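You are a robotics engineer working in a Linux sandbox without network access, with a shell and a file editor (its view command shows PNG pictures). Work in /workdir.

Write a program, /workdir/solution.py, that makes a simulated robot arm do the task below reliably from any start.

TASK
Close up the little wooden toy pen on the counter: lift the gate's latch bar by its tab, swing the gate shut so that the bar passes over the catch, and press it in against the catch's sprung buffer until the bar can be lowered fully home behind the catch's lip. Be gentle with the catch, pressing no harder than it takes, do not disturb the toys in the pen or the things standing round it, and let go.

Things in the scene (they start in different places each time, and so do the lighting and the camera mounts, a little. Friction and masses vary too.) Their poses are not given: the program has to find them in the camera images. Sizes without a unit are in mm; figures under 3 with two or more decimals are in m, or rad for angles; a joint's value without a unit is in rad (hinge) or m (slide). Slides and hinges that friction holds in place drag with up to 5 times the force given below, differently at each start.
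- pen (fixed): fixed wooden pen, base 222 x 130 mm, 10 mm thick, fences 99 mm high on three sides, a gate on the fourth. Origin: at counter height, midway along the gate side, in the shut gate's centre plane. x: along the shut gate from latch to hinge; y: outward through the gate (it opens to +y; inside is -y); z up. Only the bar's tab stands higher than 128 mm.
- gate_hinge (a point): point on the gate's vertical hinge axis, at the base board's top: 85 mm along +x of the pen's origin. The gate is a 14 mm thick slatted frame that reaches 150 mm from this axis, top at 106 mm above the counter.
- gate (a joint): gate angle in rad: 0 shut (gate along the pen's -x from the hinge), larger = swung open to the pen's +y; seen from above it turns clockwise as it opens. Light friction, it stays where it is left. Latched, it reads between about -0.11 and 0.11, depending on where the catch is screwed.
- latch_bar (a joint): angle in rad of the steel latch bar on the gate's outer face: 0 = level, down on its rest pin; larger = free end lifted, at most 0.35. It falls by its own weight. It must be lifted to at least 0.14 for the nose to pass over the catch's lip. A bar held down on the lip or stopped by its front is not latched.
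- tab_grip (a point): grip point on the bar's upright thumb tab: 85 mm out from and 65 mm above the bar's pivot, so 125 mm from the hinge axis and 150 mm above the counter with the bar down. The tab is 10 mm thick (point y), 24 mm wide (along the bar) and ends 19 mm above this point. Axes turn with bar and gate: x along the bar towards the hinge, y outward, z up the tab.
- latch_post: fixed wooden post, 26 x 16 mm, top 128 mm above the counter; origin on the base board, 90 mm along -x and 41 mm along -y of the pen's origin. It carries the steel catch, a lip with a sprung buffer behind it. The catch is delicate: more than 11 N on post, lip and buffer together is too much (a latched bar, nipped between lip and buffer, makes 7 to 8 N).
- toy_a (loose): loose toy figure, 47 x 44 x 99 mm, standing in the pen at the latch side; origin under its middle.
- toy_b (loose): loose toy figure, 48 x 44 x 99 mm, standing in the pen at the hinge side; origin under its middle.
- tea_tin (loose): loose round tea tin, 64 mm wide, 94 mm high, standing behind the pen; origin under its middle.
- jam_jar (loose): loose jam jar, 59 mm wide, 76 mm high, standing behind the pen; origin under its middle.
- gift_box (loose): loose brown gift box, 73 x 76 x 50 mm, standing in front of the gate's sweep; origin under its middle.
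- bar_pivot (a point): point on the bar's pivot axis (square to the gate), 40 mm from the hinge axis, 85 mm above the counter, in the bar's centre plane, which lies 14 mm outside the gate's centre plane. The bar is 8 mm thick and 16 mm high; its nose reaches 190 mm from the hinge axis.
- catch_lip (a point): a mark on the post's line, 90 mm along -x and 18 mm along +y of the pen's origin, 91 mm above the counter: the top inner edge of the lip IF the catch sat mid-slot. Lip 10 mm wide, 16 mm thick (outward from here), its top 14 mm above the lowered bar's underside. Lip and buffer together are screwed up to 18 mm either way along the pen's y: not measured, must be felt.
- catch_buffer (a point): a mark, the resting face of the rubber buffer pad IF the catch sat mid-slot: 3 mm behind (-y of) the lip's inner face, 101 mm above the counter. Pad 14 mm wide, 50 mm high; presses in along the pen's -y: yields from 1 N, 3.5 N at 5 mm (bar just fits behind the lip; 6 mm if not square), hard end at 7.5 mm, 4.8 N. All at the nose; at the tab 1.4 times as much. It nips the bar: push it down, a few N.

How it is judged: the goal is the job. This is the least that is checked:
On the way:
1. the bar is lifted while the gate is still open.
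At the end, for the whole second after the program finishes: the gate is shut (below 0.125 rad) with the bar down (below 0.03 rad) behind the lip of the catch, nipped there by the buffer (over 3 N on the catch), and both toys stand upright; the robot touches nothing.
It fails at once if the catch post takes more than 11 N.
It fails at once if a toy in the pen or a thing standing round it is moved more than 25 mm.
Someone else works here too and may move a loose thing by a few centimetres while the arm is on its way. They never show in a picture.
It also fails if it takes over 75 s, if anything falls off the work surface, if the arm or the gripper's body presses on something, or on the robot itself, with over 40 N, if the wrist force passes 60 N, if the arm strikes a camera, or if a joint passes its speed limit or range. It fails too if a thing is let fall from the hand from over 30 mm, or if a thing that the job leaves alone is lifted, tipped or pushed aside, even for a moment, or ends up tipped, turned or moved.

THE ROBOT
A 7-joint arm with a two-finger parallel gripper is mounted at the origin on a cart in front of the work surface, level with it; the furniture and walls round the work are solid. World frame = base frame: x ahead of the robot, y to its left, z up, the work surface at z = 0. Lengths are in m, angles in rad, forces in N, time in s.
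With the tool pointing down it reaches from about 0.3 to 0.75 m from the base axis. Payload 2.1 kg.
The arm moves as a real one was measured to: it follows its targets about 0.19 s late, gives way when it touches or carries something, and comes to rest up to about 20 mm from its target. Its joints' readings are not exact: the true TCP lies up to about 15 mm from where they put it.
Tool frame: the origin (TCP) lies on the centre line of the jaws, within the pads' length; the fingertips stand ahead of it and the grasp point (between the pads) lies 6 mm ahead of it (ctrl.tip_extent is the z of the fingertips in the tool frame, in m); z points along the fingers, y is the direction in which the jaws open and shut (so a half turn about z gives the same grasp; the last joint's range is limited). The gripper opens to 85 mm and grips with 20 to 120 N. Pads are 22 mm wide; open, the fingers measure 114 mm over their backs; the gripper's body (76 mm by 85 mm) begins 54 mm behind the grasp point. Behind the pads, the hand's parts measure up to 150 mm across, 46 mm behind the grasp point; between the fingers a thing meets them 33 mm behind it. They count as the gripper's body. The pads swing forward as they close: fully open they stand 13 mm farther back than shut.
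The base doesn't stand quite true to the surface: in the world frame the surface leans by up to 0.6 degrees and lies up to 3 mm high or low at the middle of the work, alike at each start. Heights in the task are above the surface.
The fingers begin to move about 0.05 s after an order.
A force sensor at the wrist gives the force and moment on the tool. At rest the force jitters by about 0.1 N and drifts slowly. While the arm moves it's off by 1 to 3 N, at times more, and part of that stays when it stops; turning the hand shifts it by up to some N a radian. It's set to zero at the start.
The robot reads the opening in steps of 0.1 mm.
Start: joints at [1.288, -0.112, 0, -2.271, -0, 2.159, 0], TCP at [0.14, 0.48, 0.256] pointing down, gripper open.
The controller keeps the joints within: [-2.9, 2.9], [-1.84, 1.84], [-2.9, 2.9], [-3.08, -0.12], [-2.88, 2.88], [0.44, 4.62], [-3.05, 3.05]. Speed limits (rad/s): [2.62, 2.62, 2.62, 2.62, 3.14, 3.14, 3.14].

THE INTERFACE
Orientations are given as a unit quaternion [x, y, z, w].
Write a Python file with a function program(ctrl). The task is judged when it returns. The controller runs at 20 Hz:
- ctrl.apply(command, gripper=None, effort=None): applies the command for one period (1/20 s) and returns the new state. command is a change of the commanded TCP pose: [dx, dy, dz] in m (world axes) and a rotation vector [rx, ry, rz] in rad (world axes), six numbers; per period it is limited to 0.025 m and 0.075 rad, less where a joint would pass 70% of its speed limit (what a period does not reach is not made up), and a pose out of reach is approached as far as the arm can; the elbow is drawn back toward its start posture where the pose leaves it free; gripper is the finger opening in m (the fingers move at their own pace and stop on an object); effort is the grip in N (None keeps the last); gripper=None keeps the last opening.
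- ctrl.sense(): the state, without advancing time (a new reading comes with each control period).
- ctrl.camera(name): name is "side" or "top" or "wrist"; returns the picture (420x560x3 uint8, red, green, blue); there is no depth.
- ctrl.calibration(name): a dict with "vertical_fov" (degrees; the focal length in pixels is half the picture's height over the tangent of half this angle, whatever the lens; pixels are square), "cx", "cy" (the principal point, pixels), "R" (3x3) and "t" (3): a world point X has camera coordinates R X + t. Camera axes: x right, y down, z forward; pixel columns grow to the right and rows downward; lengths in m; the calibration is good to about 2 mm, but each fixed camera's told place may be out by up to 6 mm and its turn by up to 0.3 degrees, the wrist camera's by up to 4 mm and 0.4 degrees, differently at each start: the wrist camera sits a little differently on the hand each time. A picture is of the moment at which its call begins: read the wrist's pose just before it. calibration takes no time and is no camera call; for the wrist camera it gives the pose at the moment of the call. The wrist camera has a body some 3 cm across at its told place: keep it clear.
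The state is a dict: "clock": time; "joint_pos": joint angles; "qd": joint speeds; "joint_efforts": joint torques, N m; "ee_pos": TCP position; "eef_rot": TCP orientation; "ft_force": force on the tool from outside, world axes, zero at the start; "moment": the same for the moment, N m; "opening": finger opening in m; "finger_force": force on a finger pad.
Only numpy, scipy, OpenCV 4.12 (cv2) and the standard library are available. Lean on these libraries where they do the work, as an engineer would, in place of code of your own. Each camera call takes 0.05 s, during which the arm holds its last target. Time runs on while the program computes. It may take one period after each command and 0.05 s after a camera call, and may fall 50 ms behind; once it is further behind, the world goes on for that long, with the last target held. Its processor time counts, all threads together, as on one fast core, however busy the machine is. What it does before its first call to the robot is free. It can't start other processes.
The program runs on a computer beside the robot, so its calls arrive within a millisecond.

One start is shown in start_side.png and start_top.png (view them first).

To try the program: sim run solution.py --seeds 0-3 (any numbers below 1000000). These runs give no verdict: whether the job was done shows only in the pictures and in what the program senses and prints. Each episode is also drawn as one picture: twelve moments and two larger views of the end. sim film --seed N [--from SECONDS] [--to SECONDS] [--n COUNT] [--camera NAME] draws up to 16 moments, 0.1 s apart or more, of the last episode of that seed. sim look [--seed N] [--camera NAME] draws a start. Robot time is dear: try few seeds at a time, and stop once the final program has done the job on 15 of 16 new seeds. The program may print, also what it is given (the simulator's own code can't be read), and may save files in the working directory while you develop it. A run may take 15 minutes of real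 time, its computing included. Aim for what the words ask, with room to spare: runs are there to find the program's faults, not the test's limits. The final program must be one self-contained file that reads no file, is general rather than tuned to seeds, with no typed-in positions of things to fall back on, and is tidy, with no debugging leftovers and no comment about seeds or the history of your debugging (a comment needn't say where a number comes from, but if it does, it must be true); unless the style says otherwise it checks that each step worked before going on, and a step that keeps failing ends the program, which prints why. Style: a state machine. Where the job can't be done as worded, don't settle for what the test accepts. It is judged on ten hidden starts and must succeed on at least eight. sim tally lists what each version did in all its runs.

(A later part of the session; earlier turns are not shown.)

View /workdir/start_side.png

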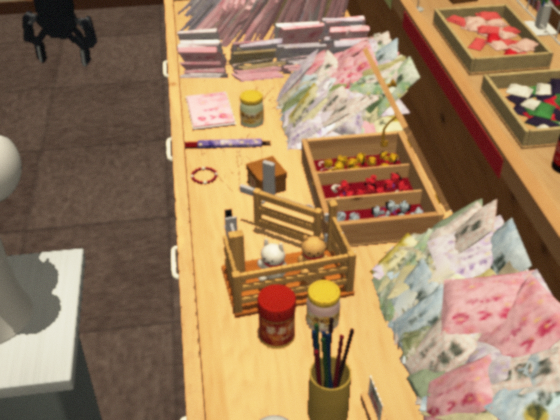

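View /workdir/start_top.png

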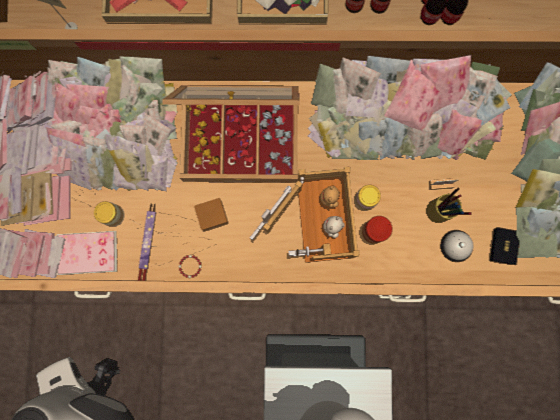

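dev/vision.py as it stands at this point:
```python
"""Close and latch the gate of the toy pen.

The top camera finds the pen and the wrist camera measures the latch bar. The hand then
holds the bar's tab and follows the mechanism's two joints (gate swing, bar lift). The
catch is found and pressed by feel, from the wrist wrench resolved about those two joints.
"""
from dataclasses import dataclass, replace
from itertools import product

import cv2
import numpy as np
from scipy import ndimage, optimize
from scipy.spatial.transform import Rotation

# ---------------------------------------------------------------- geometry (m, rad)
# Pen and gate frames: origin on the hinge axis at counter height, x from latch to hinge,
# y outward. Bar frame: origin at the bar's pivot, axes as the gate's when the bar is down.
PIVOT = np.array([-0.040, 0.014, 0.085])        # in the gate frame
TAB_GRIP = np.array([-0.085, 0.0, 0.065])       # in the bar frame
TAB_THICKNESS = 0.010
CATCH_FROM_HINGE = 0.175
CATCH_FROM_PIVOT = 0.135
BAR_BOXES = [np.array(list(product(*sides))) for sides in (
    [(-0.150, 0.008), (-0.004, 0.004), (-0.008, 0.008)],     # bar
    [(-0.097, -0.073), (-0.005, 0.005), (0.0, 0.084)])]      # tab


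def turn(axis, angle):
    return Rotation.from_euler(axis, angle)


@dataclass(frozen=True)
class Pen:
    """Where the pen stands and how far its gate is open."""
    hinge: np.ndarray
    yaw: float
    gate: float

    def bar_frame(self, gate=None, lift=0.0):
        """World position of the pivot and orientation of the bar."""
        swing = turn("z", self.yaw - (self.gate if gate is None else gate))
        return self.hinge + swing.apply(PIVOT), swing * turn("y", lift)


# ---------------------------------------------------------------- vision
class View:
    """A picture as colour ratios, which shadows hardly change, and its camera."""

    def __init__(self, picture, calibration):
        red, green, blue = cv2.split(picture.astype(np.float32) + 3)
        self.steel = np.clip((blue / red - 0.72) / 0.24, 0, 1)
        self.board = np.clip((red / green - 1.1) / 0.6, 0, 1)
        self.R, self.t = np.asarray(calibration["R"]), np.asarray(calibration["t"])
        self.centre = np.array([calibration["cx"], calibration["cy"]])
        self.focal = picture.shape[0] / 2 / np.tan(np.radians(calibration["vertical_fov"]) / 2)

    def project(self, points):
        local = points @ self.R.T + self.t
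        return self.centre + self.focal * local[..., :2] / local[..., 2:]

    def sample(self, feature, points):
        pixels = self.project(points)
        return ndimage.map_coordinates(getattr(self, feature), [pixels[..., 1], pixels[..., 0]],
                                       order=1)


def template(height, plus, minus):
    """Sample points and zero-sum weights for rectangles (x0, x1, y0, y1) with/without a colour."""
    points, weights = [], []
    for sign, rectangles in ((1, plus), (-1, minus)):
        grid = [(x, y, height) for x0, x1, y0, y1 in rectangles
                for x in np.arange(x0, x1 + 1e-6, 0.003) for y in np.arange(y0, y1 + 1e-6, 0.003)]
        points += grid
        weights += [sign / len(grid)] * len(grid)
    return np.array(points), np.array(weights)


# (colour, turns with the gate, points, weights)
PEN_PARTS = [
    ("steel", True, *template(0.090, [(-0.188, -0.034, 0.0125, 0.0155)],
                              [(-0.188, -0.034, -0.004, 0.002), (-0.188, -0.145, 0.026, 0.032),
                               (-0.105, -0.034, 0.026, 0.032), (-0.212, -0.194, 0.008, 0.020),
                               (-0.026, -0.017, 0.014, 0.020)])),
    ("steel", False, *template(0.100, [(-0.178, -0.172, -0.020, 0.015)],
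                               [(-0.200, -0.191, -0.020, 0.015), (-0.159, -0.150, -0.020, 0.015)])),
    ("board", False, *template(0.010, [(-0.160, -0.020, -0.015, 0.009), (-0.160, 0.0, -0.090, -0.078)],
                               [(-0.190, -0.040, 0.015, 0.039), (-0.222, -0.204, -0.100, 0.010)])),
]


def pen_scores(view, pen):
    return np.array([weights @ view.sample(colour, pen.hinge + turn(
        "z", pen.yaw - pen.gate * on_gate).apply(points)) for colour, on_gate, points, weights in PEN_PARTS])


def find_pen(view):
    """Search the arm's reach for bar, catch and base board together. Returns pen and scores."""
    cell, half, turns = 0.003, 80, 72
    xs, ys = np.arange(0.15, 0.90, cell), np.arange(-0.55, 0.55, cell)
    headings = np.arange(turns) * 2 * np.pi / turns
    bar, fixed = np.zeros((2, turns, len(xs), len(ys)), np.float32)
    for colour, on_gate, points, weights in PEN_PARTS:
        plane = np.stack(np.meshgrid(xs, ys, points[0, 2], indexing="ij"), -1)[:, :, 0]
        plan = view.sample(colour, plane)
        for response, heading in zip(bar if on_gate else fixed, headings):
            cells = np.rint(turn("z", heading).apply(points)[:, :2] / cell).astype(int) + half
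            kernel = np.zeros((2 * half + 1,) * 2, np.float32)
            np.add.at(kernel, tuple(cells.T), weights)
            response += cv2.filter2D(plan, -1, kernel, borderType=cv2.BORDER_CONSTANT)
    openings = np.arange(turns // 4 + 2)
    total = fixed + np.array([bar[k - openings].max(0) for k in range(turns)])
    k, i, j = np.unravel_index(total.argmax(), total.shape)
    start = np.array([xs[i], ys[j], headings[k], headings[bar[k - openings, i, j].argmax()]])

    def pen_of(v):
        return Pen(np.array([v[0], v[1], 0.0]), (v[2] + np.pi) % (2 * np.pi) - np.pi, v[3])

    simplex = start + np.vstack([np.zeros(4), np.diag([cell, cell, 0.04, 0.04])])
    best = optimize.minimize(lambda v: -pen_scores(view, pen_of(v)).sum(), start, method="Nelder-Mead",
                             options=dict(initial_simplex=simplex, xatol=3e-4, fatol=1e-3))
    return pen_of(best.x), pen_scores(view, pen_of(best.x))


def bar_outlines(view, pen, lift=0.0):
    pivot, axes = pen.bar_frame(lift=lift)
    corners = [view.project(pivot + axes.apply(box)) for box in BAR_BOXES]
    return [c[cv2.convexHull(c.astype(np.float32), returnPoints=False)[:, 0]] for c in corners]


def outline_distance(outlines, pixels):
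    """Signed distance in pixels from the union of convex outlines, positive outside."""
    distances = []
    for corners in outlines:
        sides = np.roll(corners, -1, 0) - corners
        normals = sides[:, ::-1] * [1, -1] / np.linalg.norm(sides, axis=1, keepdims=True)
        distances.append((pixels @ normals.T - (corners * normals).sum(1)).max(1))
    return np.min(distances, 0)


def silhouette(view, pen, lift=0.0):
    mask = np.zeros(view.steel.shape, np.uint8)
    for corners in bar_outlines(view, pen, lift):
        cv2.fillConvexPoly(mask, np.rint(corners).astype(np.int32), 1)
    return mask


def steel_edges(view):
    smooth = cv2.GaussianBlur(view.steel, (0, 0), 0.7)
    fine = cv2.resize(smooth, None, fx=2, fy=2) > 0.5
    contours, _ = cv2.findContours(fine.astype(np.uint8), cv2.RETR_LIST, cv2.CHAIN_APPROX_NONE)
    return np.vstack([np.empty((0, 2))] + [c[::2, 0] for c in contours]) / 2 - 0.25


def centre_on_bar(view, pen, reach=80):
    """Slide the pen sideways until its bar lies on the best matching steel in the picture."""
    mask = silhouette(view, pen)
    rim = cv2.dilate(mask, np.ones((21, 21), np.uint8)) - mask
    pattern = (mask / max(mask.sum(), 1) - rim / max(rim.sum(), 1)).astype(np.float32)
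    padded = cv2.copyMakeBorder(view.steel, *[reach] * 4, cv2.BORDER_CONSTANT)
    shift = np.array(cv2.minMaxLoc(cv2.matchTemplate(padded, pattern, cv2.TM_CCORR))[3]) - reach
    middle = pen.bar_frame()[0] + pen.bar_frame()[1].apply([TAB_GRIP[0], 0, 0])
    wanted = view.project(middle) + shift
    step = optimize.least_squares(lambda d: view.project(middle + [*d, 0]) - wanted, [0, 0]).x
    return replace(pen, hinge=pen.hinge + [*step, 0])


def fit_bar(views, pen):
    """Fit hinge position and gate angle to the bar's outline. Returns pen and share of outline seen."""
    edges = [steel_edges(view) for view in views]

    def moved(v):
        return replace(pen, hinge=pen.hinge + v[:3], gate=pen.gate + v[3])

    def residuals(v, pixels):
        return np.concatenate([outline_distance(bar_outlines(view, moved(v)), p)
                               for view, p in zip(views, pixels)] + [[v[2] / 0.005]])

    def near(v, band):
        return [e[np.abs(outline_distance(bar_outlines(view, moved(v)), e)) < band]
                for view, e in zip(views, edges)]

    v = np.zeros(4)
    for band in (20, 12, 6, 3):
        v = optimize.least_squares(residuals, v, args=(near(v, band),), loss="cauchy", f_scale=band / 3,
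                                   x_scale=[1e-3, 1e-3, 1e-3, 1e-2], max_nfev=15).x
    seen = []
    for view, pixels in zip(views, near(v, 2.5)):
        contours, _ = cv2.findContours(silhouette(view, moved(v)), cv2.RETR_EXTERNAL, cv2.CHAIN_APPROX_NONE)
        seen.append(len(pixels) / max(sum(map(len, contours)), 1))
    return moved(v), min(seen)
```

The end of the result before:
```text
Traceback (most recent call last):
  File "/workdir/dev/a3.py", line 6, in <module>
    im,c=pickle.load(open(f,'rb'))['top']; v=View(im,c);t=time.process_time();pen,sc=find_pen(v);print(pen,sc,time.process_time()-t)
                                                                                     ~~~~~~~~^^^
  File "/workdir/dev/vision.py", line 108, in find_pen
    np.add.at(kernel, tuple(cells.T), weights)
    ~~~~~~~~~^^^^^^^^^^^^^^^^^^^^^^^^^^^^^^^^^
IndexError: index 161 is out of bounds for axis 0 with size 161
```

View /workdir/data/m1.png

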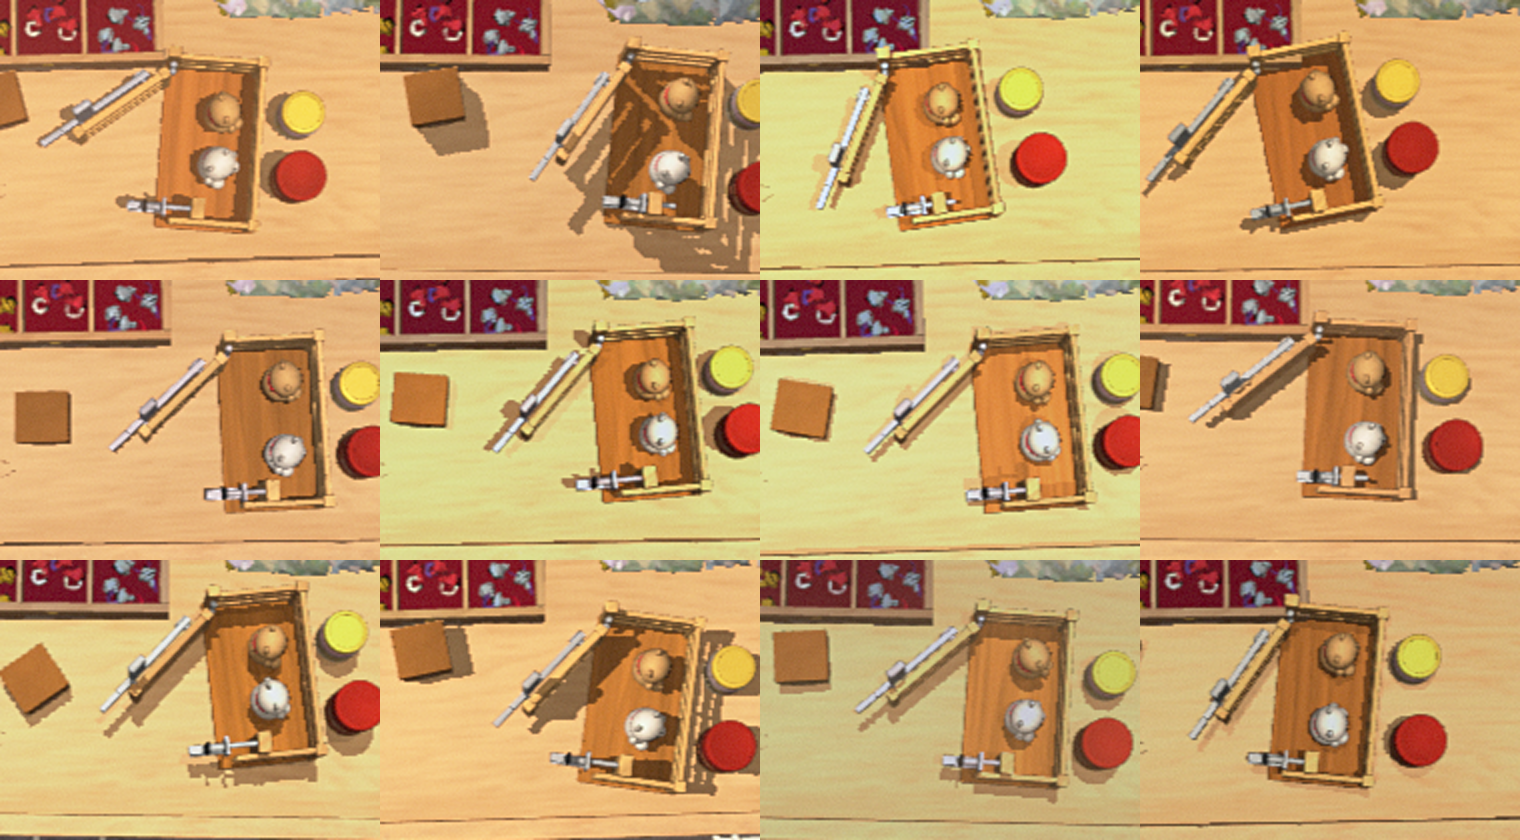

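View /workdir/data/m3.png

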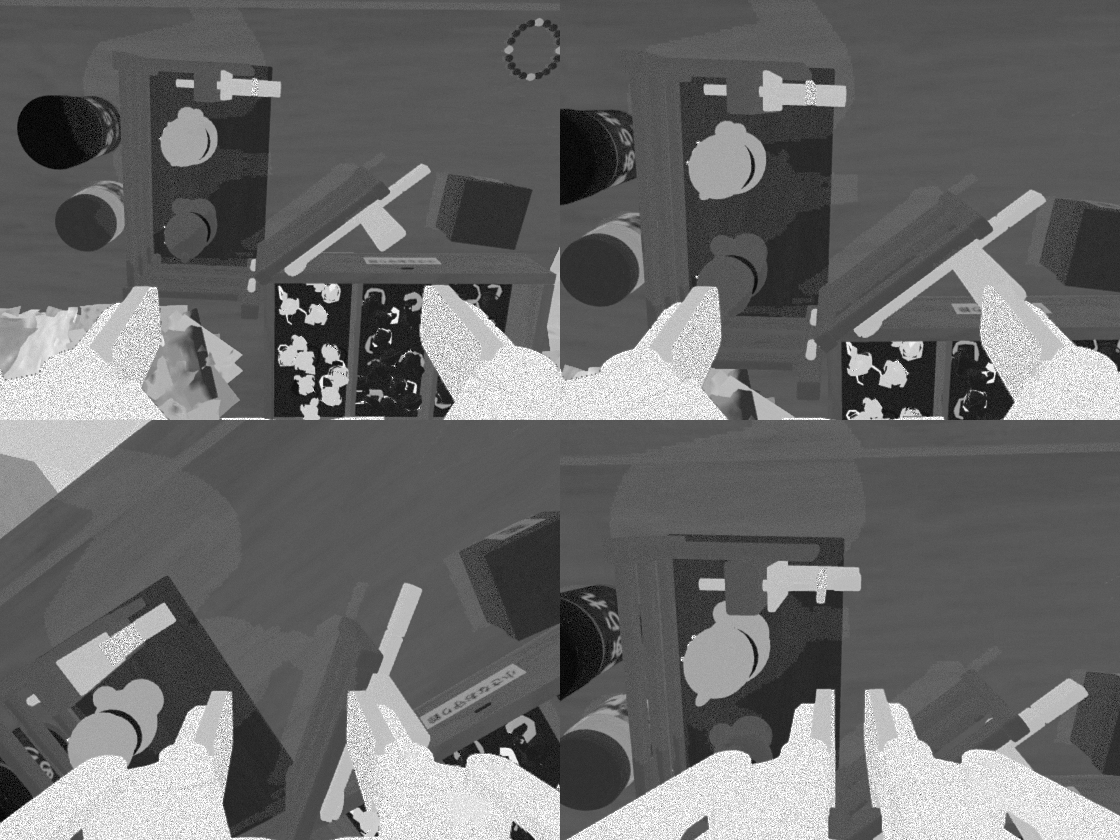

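```bash
cd /workdir; sed -i 's/cell, half, turns = 0.003, 80, 72/cell, half, turns = 0.003, 84, 72/' dev/vision.py; python3 dev/a3.py
```

View /workdir/data/m1.png

View /workdir/data/m3.png

```text
Pen(hinge=array([0.6045, 0.0685, 0.    ]), yaw=np.float64(-0.15557435338820724), gate=np.float64(0.8518349652198948)) [0.8514 0.6566 0.4895] 0.9024070120000001
Pen(hinge=array([ 0.6119, -0.0183,  0.    ]), yaw=np.float64(-0.07969115560676343), gate=np.float64(0.5374427100582815)) [0.9101 0.917  0.356 ] 0.9277376599999998
Pen(hinge=array([0.6027, 0.1343, 0.    ]), yaw=np.float64(0.1304035942392936), gate=np.float64(0.5375519365605634)) [0.9339 0.9158 0.7823] 0.933066256
Pen(hinge=array([0.6046, 0.1422, 0.    ]), yaw=np.float64(0.16698497782997368), gate=np.float64(0.8788786450036487)) [0.7963 0.6314 0.5549] 0.9468446309999998
Pen(hinge=array([0.597 , 0.0041, 0.    ]), yaw=np.float64(-0.020360612179910476), gate=np.float64(0.8095100989825166)) [0.9411 0.9145 0.3369] 0.921361933
Pen(hinge=array([0.6104, 0.0127, 0.    ]), yaw=np.float64(0.08011400473495955), gate=np.float64(0.8028154832032925)) [0.9536 0.6978 0.7456] 0.8952334930000001
Pen(hinge=array([0.5998, 0.0099, 0.    ]), yaw=np.float64(0.044854635131571285), gate=np.float64(0.8628050544338757)) [0.9733 0.8701 0.6596] 0.8895520160000006
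Pen(hinge=array([0.619 , 0.0689, 0.    ]), yaw=np.float64(-0.0055436643698589805), gate=np.float64(0.8976960791064036)) [0.9543 0.9402 0.4946] 0.9098779099999996
Pen(hinge=array([0.6269, 0.0242, 0.    ]), yaw=np.float64(0.012823115442441857), gate=np.float64(0.7769856480523991)) [0.9304 0.8844 0.4348] 0.8947139719999999
Pen(hinge=array([0.6057, 0.0048, 0.    ]), yaw=np.float64(-0.17660176775329361), gate=np.float64(0.621748531830765)) [0.7885 0.6082 0.4233] 0.8986734670000001
Pen(hinge=array([0.6111, 0.0162, 0.    ]), yaw=np.float64(-0.06984529942989859), gate=np.float64(0.7986588678432359)) [0.8983 0.7755 0.4944] 0.951648488
Pen(hinge=array([0.6146, 0.1031, 0.    ]), yaw=np.float64(-0.10811010103015306), gate=np.float64(0.5224564740319182)) [0.9052 0.8049 0.6126] 0.9034194420000006
Pen(hinge=array([0.619 , 0.0689, 0.    ]), yaw=np.float64(-0.0055436643698589805), gate=np.float64(0.8976960791064036))
Pen(hinge=array([0.6279, 0.0593, 0.    ]), yaw=np.float64(-0.0055436643698589805), gate=np.float64(0.8976960791064036))
(Pen(hinge=array([ 0.6402,  0.0719, -0.0257]), yaw=np.float64(-0.0055436643698589805), gate=np.float64(0.8391614418422523)), 0.7891566265060241)
(Pen(hinge=array([0.6162, 0.0555, 0.0334]), yaw=np.float64(-0.0055436643698589805), gate=np.float64(0.8603431787487235)), 0.3975694444444444)
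(Pen(hinge=array([0.6309, 0.0666, 0.0086]), yaw=np.float64(-0.0055436643698589805), gate=np.float64(0.8378258892637679)), 0.514018691588785)
(Pen(hinge=array([ 0.6343,  0.0747, -0.0058]), yaw=np.float64(-0.0055436643698589805), gate=np.float64(0.8394627917591295)), 0.4276315789473684)
Pen(hinge=array([0.6318, 0.0665, 0.0048]), yaw=np.float64(-0.0055436643698589805), gate=np.float64(0.840762651162811)) 0.30708661417322836 0.10187732800000049
```

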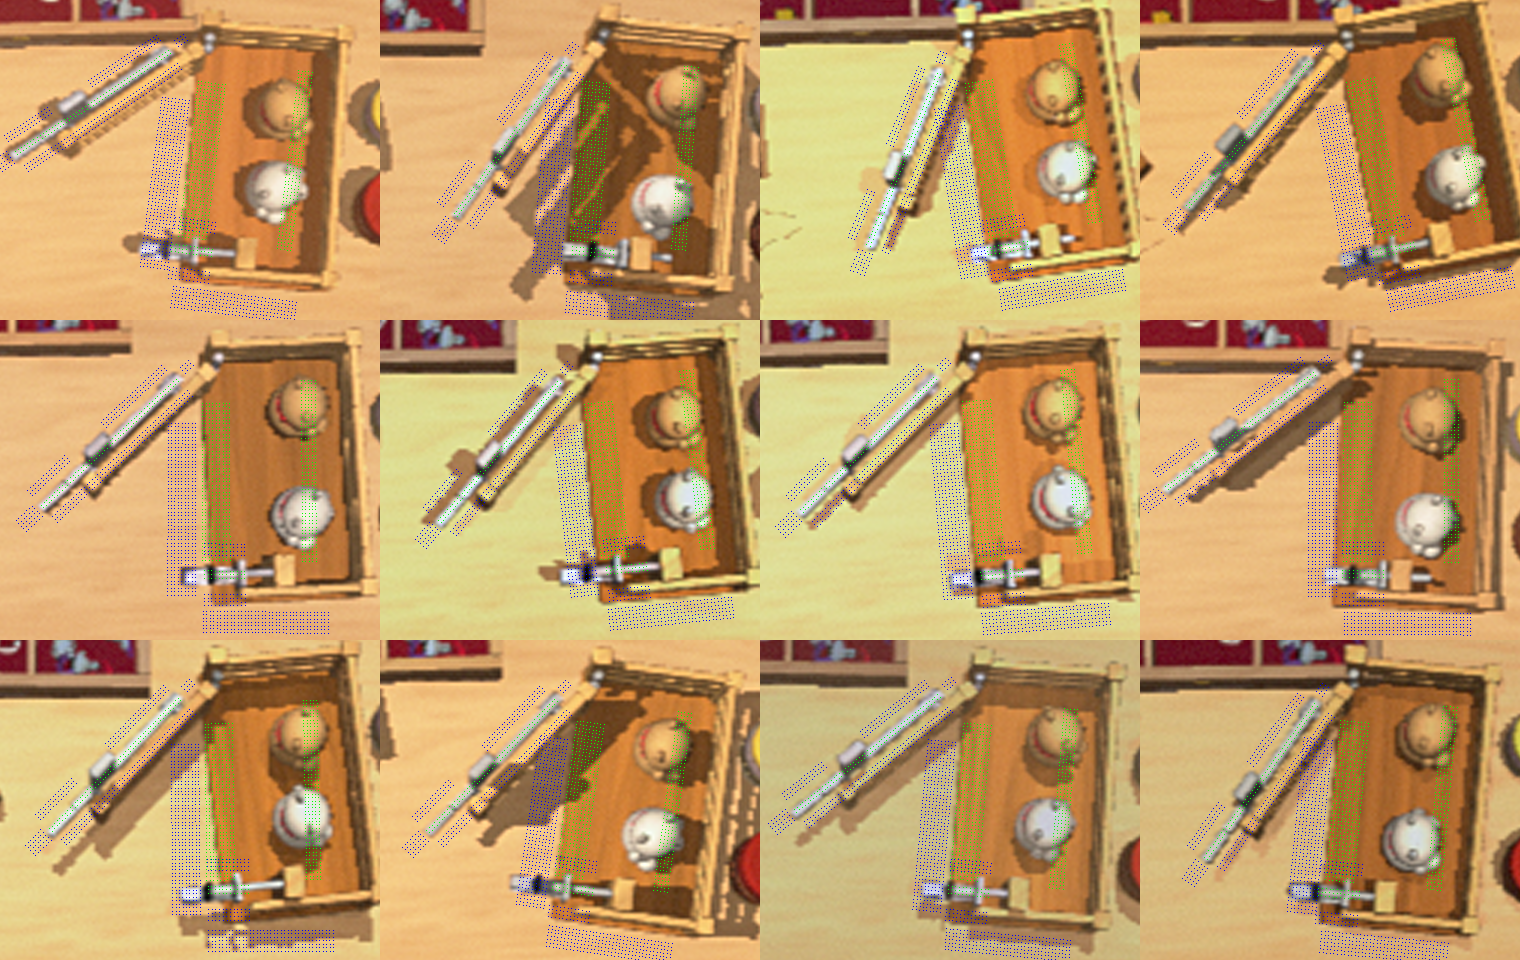

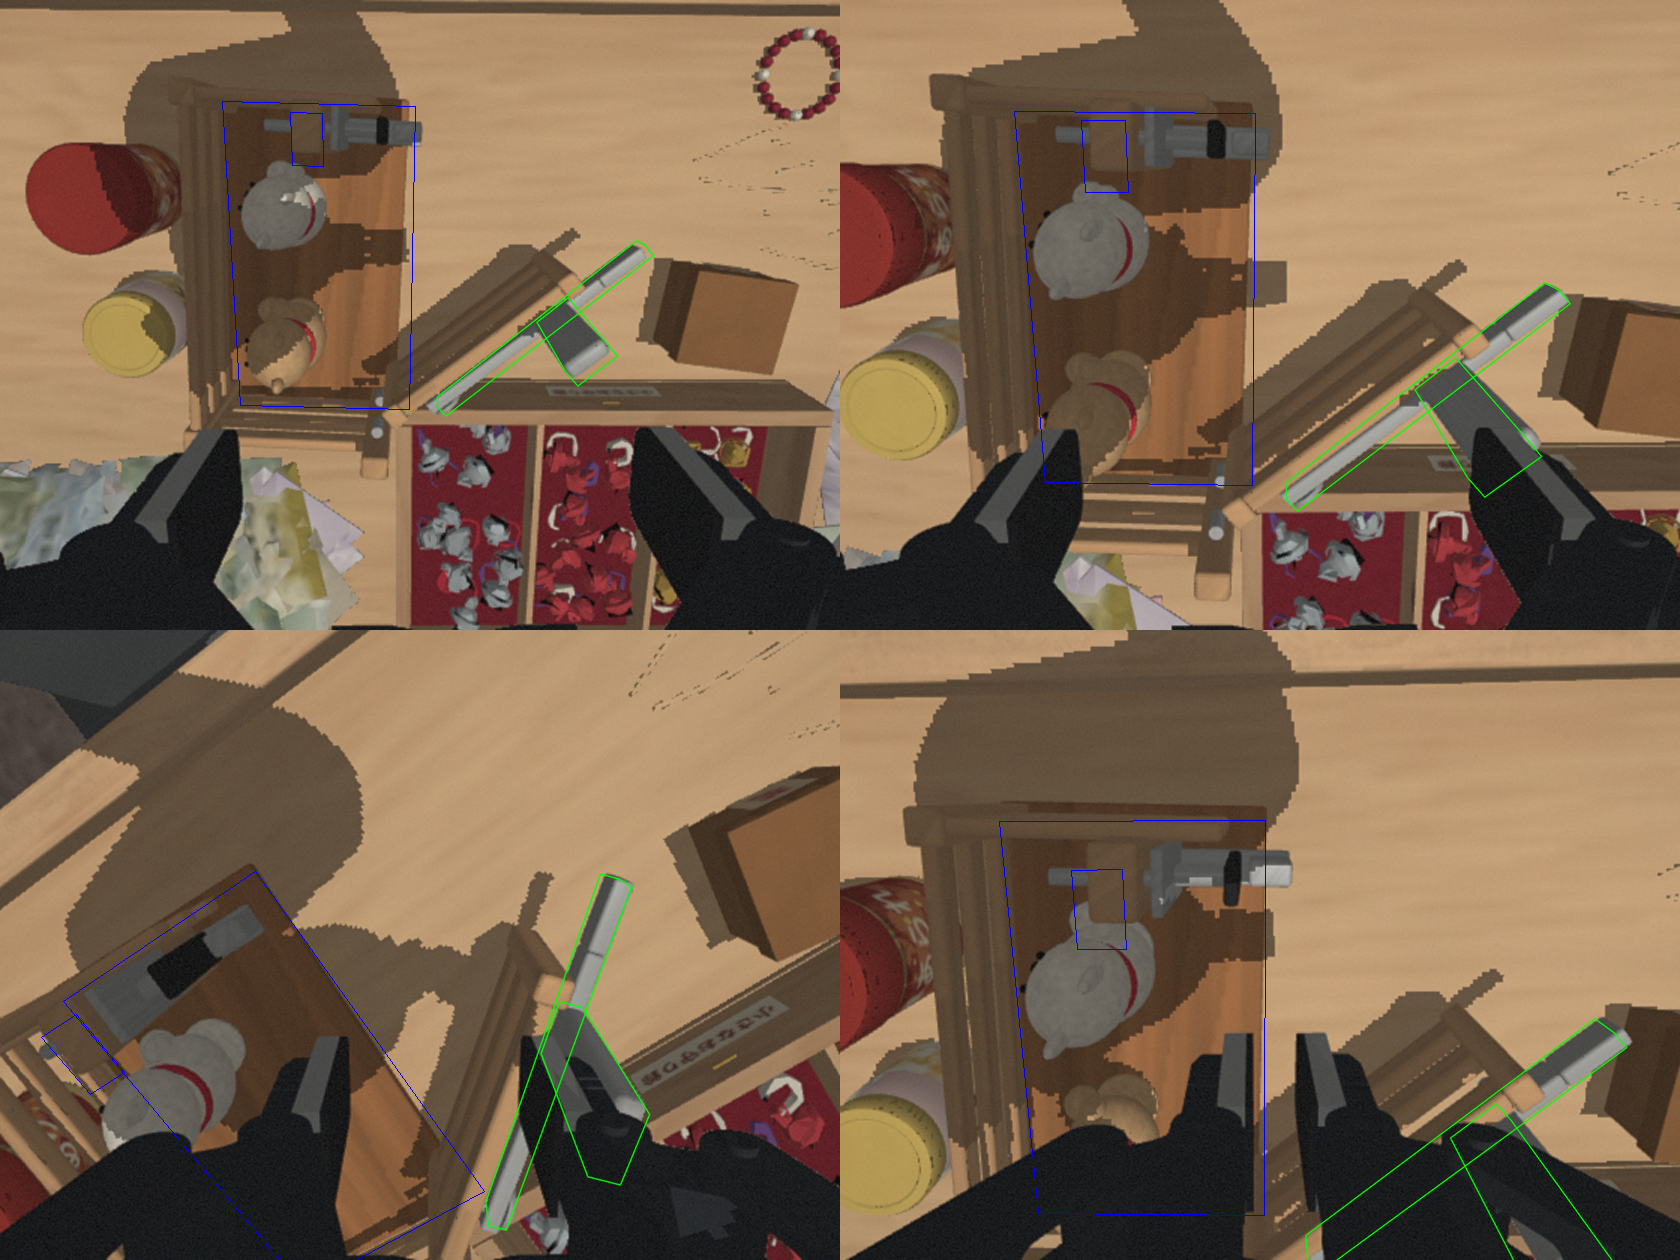

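```bash
cd /workdir; cat > dev/a4.py <<'E'
import pickle,numpy as np,cv2
shots,log=pickle.load(open('data/p1.pkl','rb'))
for k,(r0,r1) in ((2,(0,16)),(7,(15,55))):
    g=shots[k][1].astype(float).sum(2);g=cv2.blur(g,(9,1));d=np.diff(g,axis=0)[r0:r1]
    xs=np.arange(10,555,20);ys=[]
    for x in xs:
        i=d[:,x].argmax();w=np.clip(d[max(i-1,0):i+2,x],0,None);ys.append(r0+(np.arange(max(i-1,0),i+2)[:len(w)]*w).sum()/w.sum())
    ys=np.array(ys);print(np.round(ys-np.polyval(np.polyfit(xs,ys,1),xs),1))
E
python3 dev/a4.py
cat > dev/tail3.py <<'E'

import pickle
def program(ctrl):
    np.set_printoptions(precision=4,suppress=True)
    shots=[]
    def snap(n):
        s=ctrl.sense(); c=ctrl.calibration(n); shots.append((n,ctrl.camera(n),c,s)); return View(shots[-1][1],c)
    pen,_=find_pen(snap('top'))
    s=ctrl.sense(); st=dict(p=s['ee_pos'].copy(),R=Rotation.from_quat(s['eef_rot']))
    def step(p,R,g=None):
        s=ctrl.apply(np.r_[p-st['p'],(R*st['R'].inv()).as_rotvec()],gripper=g); st['p']=p;st['R']=R
    def move(p,R,T,hold=0.6,g=None):
        p0,R0=st['p'],st['R'];n=int(T*20);rv=(R*R0.inv()).as_rotvec();p=np.array(p)
        for i in range(1,n+1):
            u=i/n;u=u*u*(3-2*u)
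            step(p0+u*(p-p0),Rotation.from_rotvec(u*rv)*R0,g)
        for i in range(int(hold*20)): step(p,R,g)
    piv,ax=pen.bar_frame();g=piv+ax.apply(TAB_GRIP);D=ax*turn('x',np.pi)
    move(g+ax.apply([0.05,0.05,0.14]),D,3.5);snap('wrist')
    move(g+ax.apply([0.05,0.0,0.14]),D,1);snap('wrist')
    move(g+ax.apply([0.03,0.0,0.08]),D,1);snap('wrist')
    move(g+ax.apply([0.04,0.03,0.08]),D,1);snap('wrist')
    move(g+ax.apply([0.0,0.0,0.07]),D,1);snap('wrist')
    move(g+ax.apply([0.03,0.0,0.12]),turn('z',1.2)*D,2);snap('wrist')
    pickle.dump(shots,open('/workdir/data/p3_%d.pkl'%int(abs(shots[0][2]['t'][0])*1e7),'wb'))
E
cat dev/vision.py dev/tail3.py > dev/p3.py; sim run dev/p3.py --seeds 0-1
cat > dev/a5.py <<'E'
import pickle,glob,time
from vision import *
np.set_printoptions(precision=4,suppress=True)
for n,f in enumerate(sorted(glob.glob('data/p3_*'))):
    shots=pickle.load(open(f,'rb'))
    pen,_=find_pen(View(*shots[0][1:3]));print(pen)
    W=shots[1:];V=[View(*s[1:3]) for s in W]
    for v in V: print(fit_bar([v],centre_on_bar(v,pen)))
    p,s=fit_bar(V[:4],centre_on_bar(V[0],pen));print(p,s)
    L=[]
    for w,v in zip(W,V):
        big=w[1][...,::-1].copy()
        for o in bar_outlines(v,p): cv2.polylines(big,[np.rint((o)*16).astype(np.int32)],True,(0,255,0),1,cv2.LINE_AA,4)
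        L.append(big)
    cv2.imwrite(f'data/m{n+1}.png',np.vstack([np.hstack(L[:3]),np.hstack(L[3:])]))
E
python3 dev/a5.py
```

View /workdir/data/m1.png

View /workdir/data/m2.png

```text
[-1.1 -1.1 -0.4 -0.6 -0.7 -0.9 -1.  -1.  -0.3  5.7  6.8 -0.2 -0.9 -0.3
 -0.2 -0.4 -0.6 -0.7 -0.5 -0.  -0.2 -0.3 -0.4 -0.3 -0.2  0.  -0.1 -0.2]
[  2.4   2.8   2.2   2.6   1.9   1.5   1.3   1.7   1.4   1.4 -15.4 -16.2
  -3.    0.9   1.6   1.1   1.5   1.    1.4   0.9   1.3   0.8   1.1   0.7
   1.    0.6   0.8   0.6]
seed 0: ran (15.8 s, 1.05 s of it while the program computed)
  peaks (forces smoothed over 0.04 s; joint_speed as a share of its limit): {'wrist_N': 0.44, 'joint_speed': 0.3}
seed 1: ran (15.71 s, 0.96 s of it while the program computed)
  peaks (forces smoothed over 0.04 s; joint_speed as a share of its limit): {'wrist_N': 0.44, 'joint_speed': 0.3}
seed 0 drawn, picture: /workdir/pics/film_16_0.png
seed 1 drawn, picture: /workdir/pics/film_16_1.png
2 run
Pen(hinge=array([0.6046, 0.1422, 0.    ]), yaw=np.float64(0.16698497782997368), gate=np.float64(0.8788786450036487))
(Pen(hinge=array([0.6167, 0.1278, 0.0332]), yaw=np.float64(0.16698497782997368), gate=np.float64(0.9171270569755349)), 0.48188405797101447)
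(Pen(hinge=array([0.6198, 0.1243, 0.0059]), yaw=np.float64(0.16698497782997368), gate=np.float64(0.867982034110289)), 0.5450643776824035)
(Pen(hinge=array([ 0.6183,  0.1269, -0.0263]), yaw=np.float64(0.16698497782997368), gate=np.float64(0.8569861583304127)), 0.7412731006160165)
(Pen(hinge=array([ 0.6216,  0.1212, -0.0167]), yaw=np.float64(0.16698497782997368), gate=np.float64(0.8492950239678086)), 0.7457627118644068)
(Pen(hinge=array([ 0.6281,  0.1203, -0.0165]), yaw=np.float64(0.16698497782997368), gate=np.float64(0.8494860145446566)), 0.7228915662650602)
(Pen(hinge=array([ 0.6274,  0.1345, -0.0048]), yaw=np.float64(0.16698497782997368), gate=np.float64(0.7862910488665564)), 0.5557809330628803)
Pen(hinge=array([0.6215, 0.1242, 0.0016]), yaw=np.float64(0.16698497782997368), gate=np.float64(0.8499600497207825)) 0.368
Pen(hinge=array([0.619 , 0.0689, 0.    ]), yaw=np.float64(-0.0055436643698589805), gate=np.float64(0.8976960791064036))
(Pen(hinge=array([ 0.6241,  0.0565, -0.0083]), yaw=np.float64(-0.0055436643698589805), gate=np.float64(0.8845824798239048)), 0.9310344827586207)
(Pen(hinge=array([ 0.626 ,  0.058 , -0.0007]), yaw=np.float64(-0.0055436643698589805), gate=np.float64(0.8804168087962098)), 0.9006479481641468)
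(Pen(hinge=array([ 0.626 ,  0.0607, -0.0023]), yaw=np.float64(-0.0055436643698589805), gate=np.float64(0.8774453348520908)), 0.8907407407407407)
(Pen(hinge=array([ 0.6256,  0.0593, -0.003 ]), yaw=np.float64(-0.0055436643698589805), gate=np.float64(0.8789550718913068)), 0.8916518650088809)
(Pen(hinge=array([0.6271, 0.061 , 0.0004]), yaw=np.float64(-0.0055436643698589805), gate=np.float64(0.8765088739194336)), 0.8745387453874539)
(Pen(hinge=array([ 0.6305,  0.0684, -0.0151]), yaw=np.float64(-0.0055436643698589805), gate=np.float64(0.8696445421322236)), 0.9153225806451613)
Pen(hinge=array([0.6262, 0.0594, 0.0073]), yaw=np.float64(-0.0055436643698589805), gate=np.float64(0.8800549916283905)) 0.8441780821917808
```

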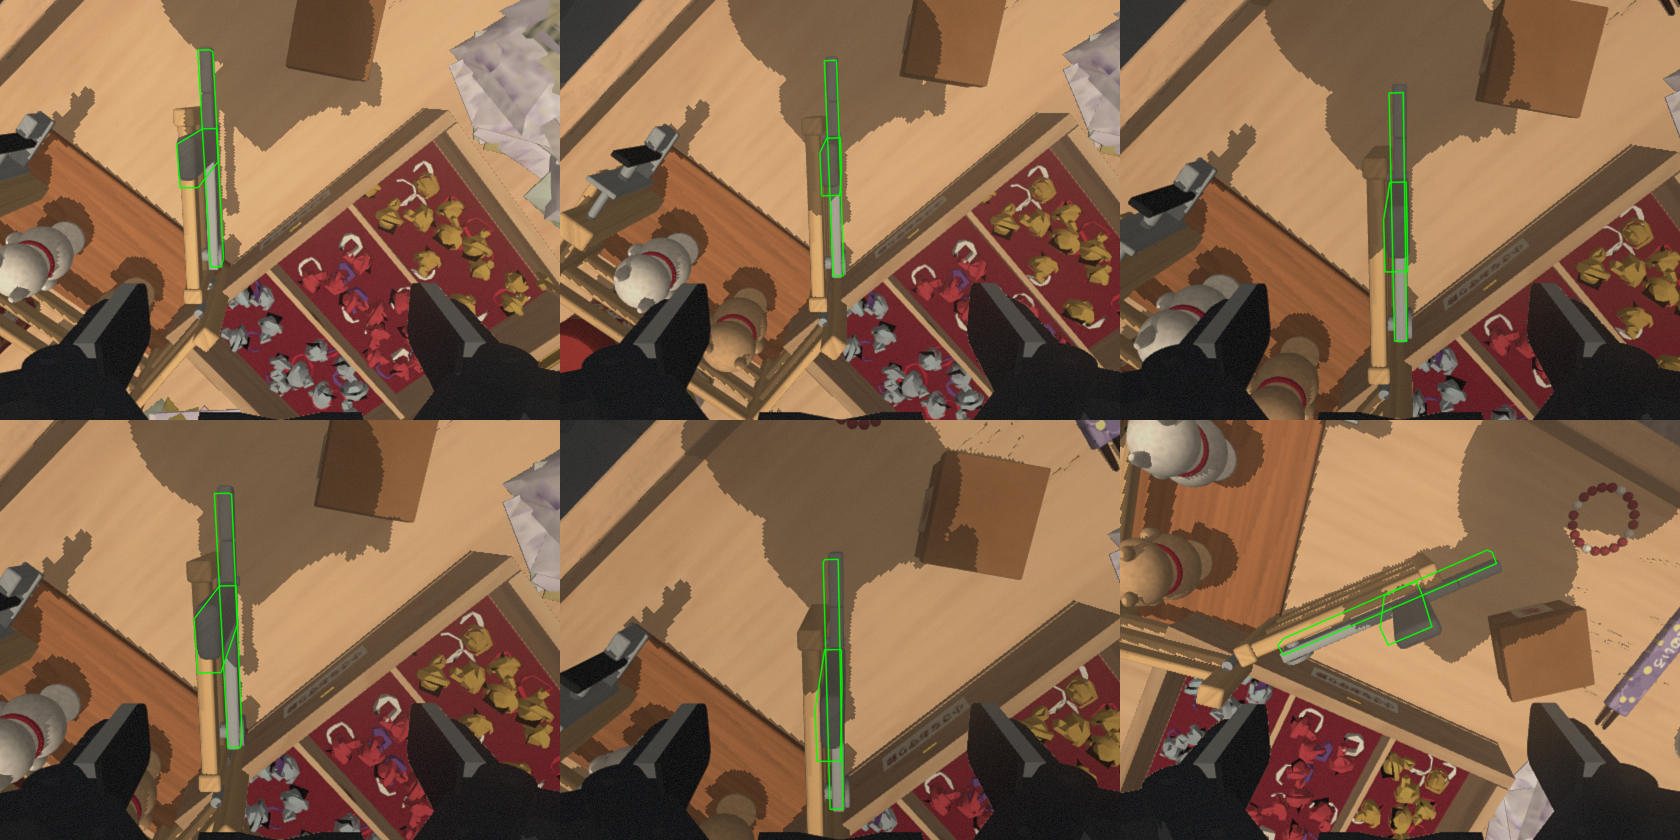

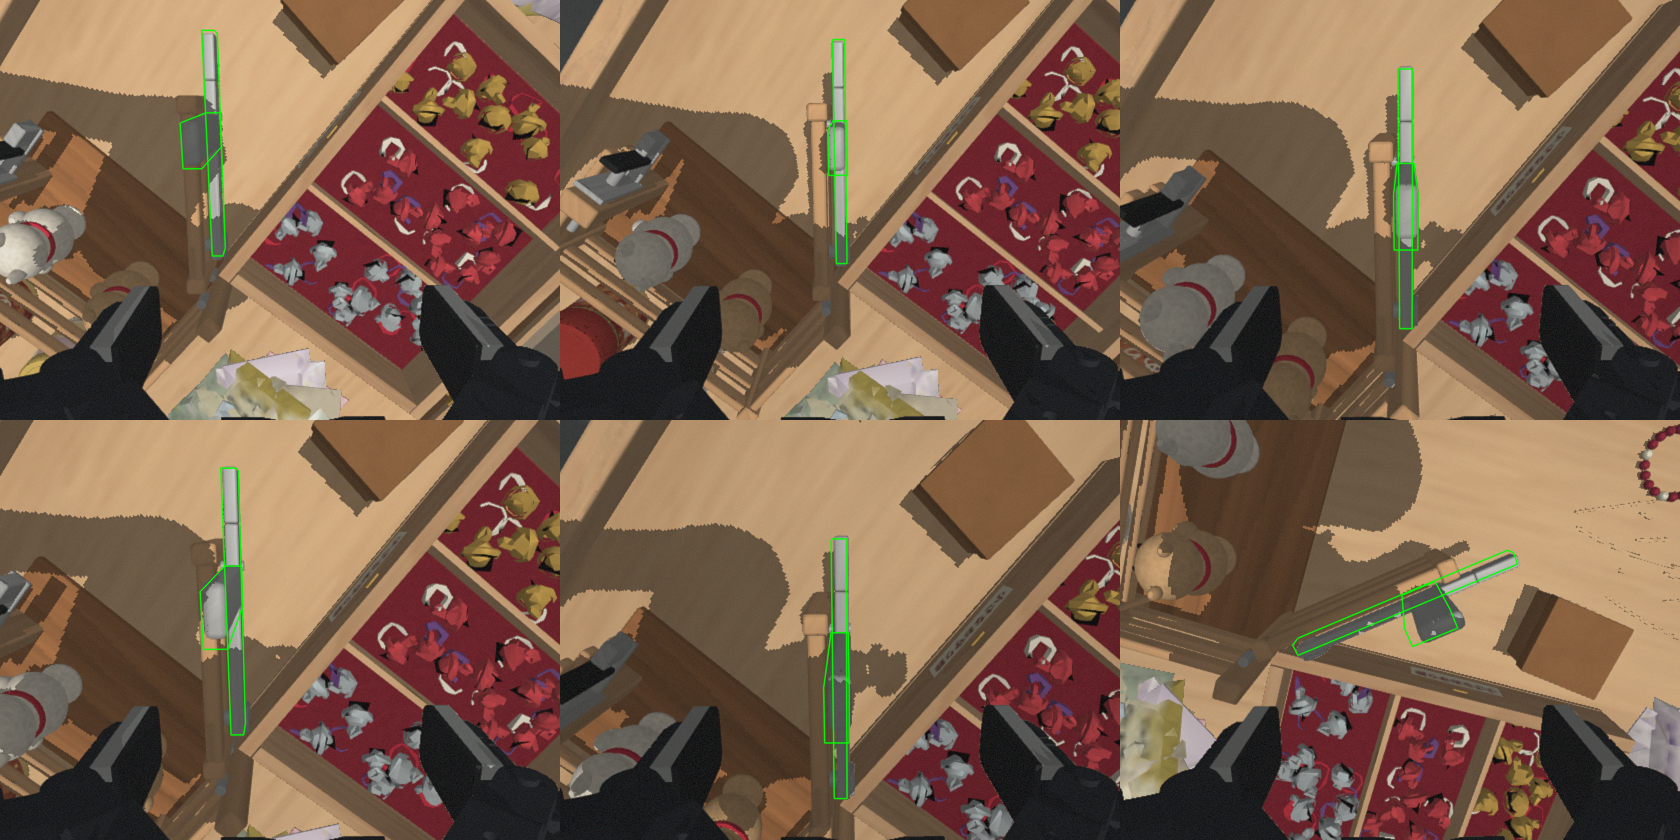

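```bash
cd /workdir; cat > dev/a6.py <<'E'
import pickle,glob,time
from vision import *
L=[]
for n,f in enumerate(sorted(glob.glob('data/p3_*'))):
    shots=pickle.load(open(f,'rb'))
    for k,(u0) in ((1,150),(4,170)):
        im=shots[k][1][30:340,u0:u0+100];x=im.astype(float)+3;r=x[...,2]/x[...,0]
        print(np.histogram(r,np.arange(0.3,1.25,0.05))[0], np.median(shots[k][1][380:,:60].reshape(-1,3),0))
        L+=[cv2.resize(im[...,::-1],None,fx=2.4,fy=2.4,interpolation=cv2.INTER_CUBIC),cv2.cvtColor(cv2.resize(np.clip((r-0.3)*300,0,255).astype(np.uint8),None,fx=2.4,fy=2.4),cv2.COLOR_GRAY2BGR)]
cv2.imwrite('data/m1.png',np.hstack(L))
for f in sorted(glob.glob('data/top_*.pkl')):
    im,c=pickle.load(open(f,'rb'))['top']; v=View(im,c);pen,sc=find_pen(v)
    x=im.astype(float)+3;v.r=x[...,2]/x[...,0]
    _,g,p,w=PEN_PARTS[0];s=v.sample('r',pen.hinge+turn('z',pen.yaw-pen.gate).apply(p));print(np.median(s[w>0]).round(2),np.median(s[w<0]).round(2),np.median(v.r).round(2))
E
python3 dev/a6.py
```

View /workdir/data/m1.png

```text
[   11  2505  1556   493  4304 16066   745   147   148   453  1897  1993
   455   178    45     4     0     0] [27. 27. 28.]
[    0  1410   776   490  3256 17612  1245   176   112   179  1326  3877
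   534     7     0     0     0     0] [25. 25. 26.]
[    0     1   147  1809  2132  3339 16456  1788   111    98   117   122
   261  3830   568   100    65    22] [28. 30. 32.]
[    0     0    70  1267  1675  3140 16769  1920   113   115   113   125
   190  5171   332     0     0     0] [27. 28. 30.]
0.94 0.51 0.7
0.95 0.53 0.72
1.08 0.57 0.79
0.91 0.5 0.69
0.95 0.55 0.74
1.02 0.56 0.8
1.0 0.61 0.81
0.96 0.52 0.72
0.98 0.57 0.79
0.91 0.54 0.72
1.04 0.62 0.83
0.94 0.54 0.8
```

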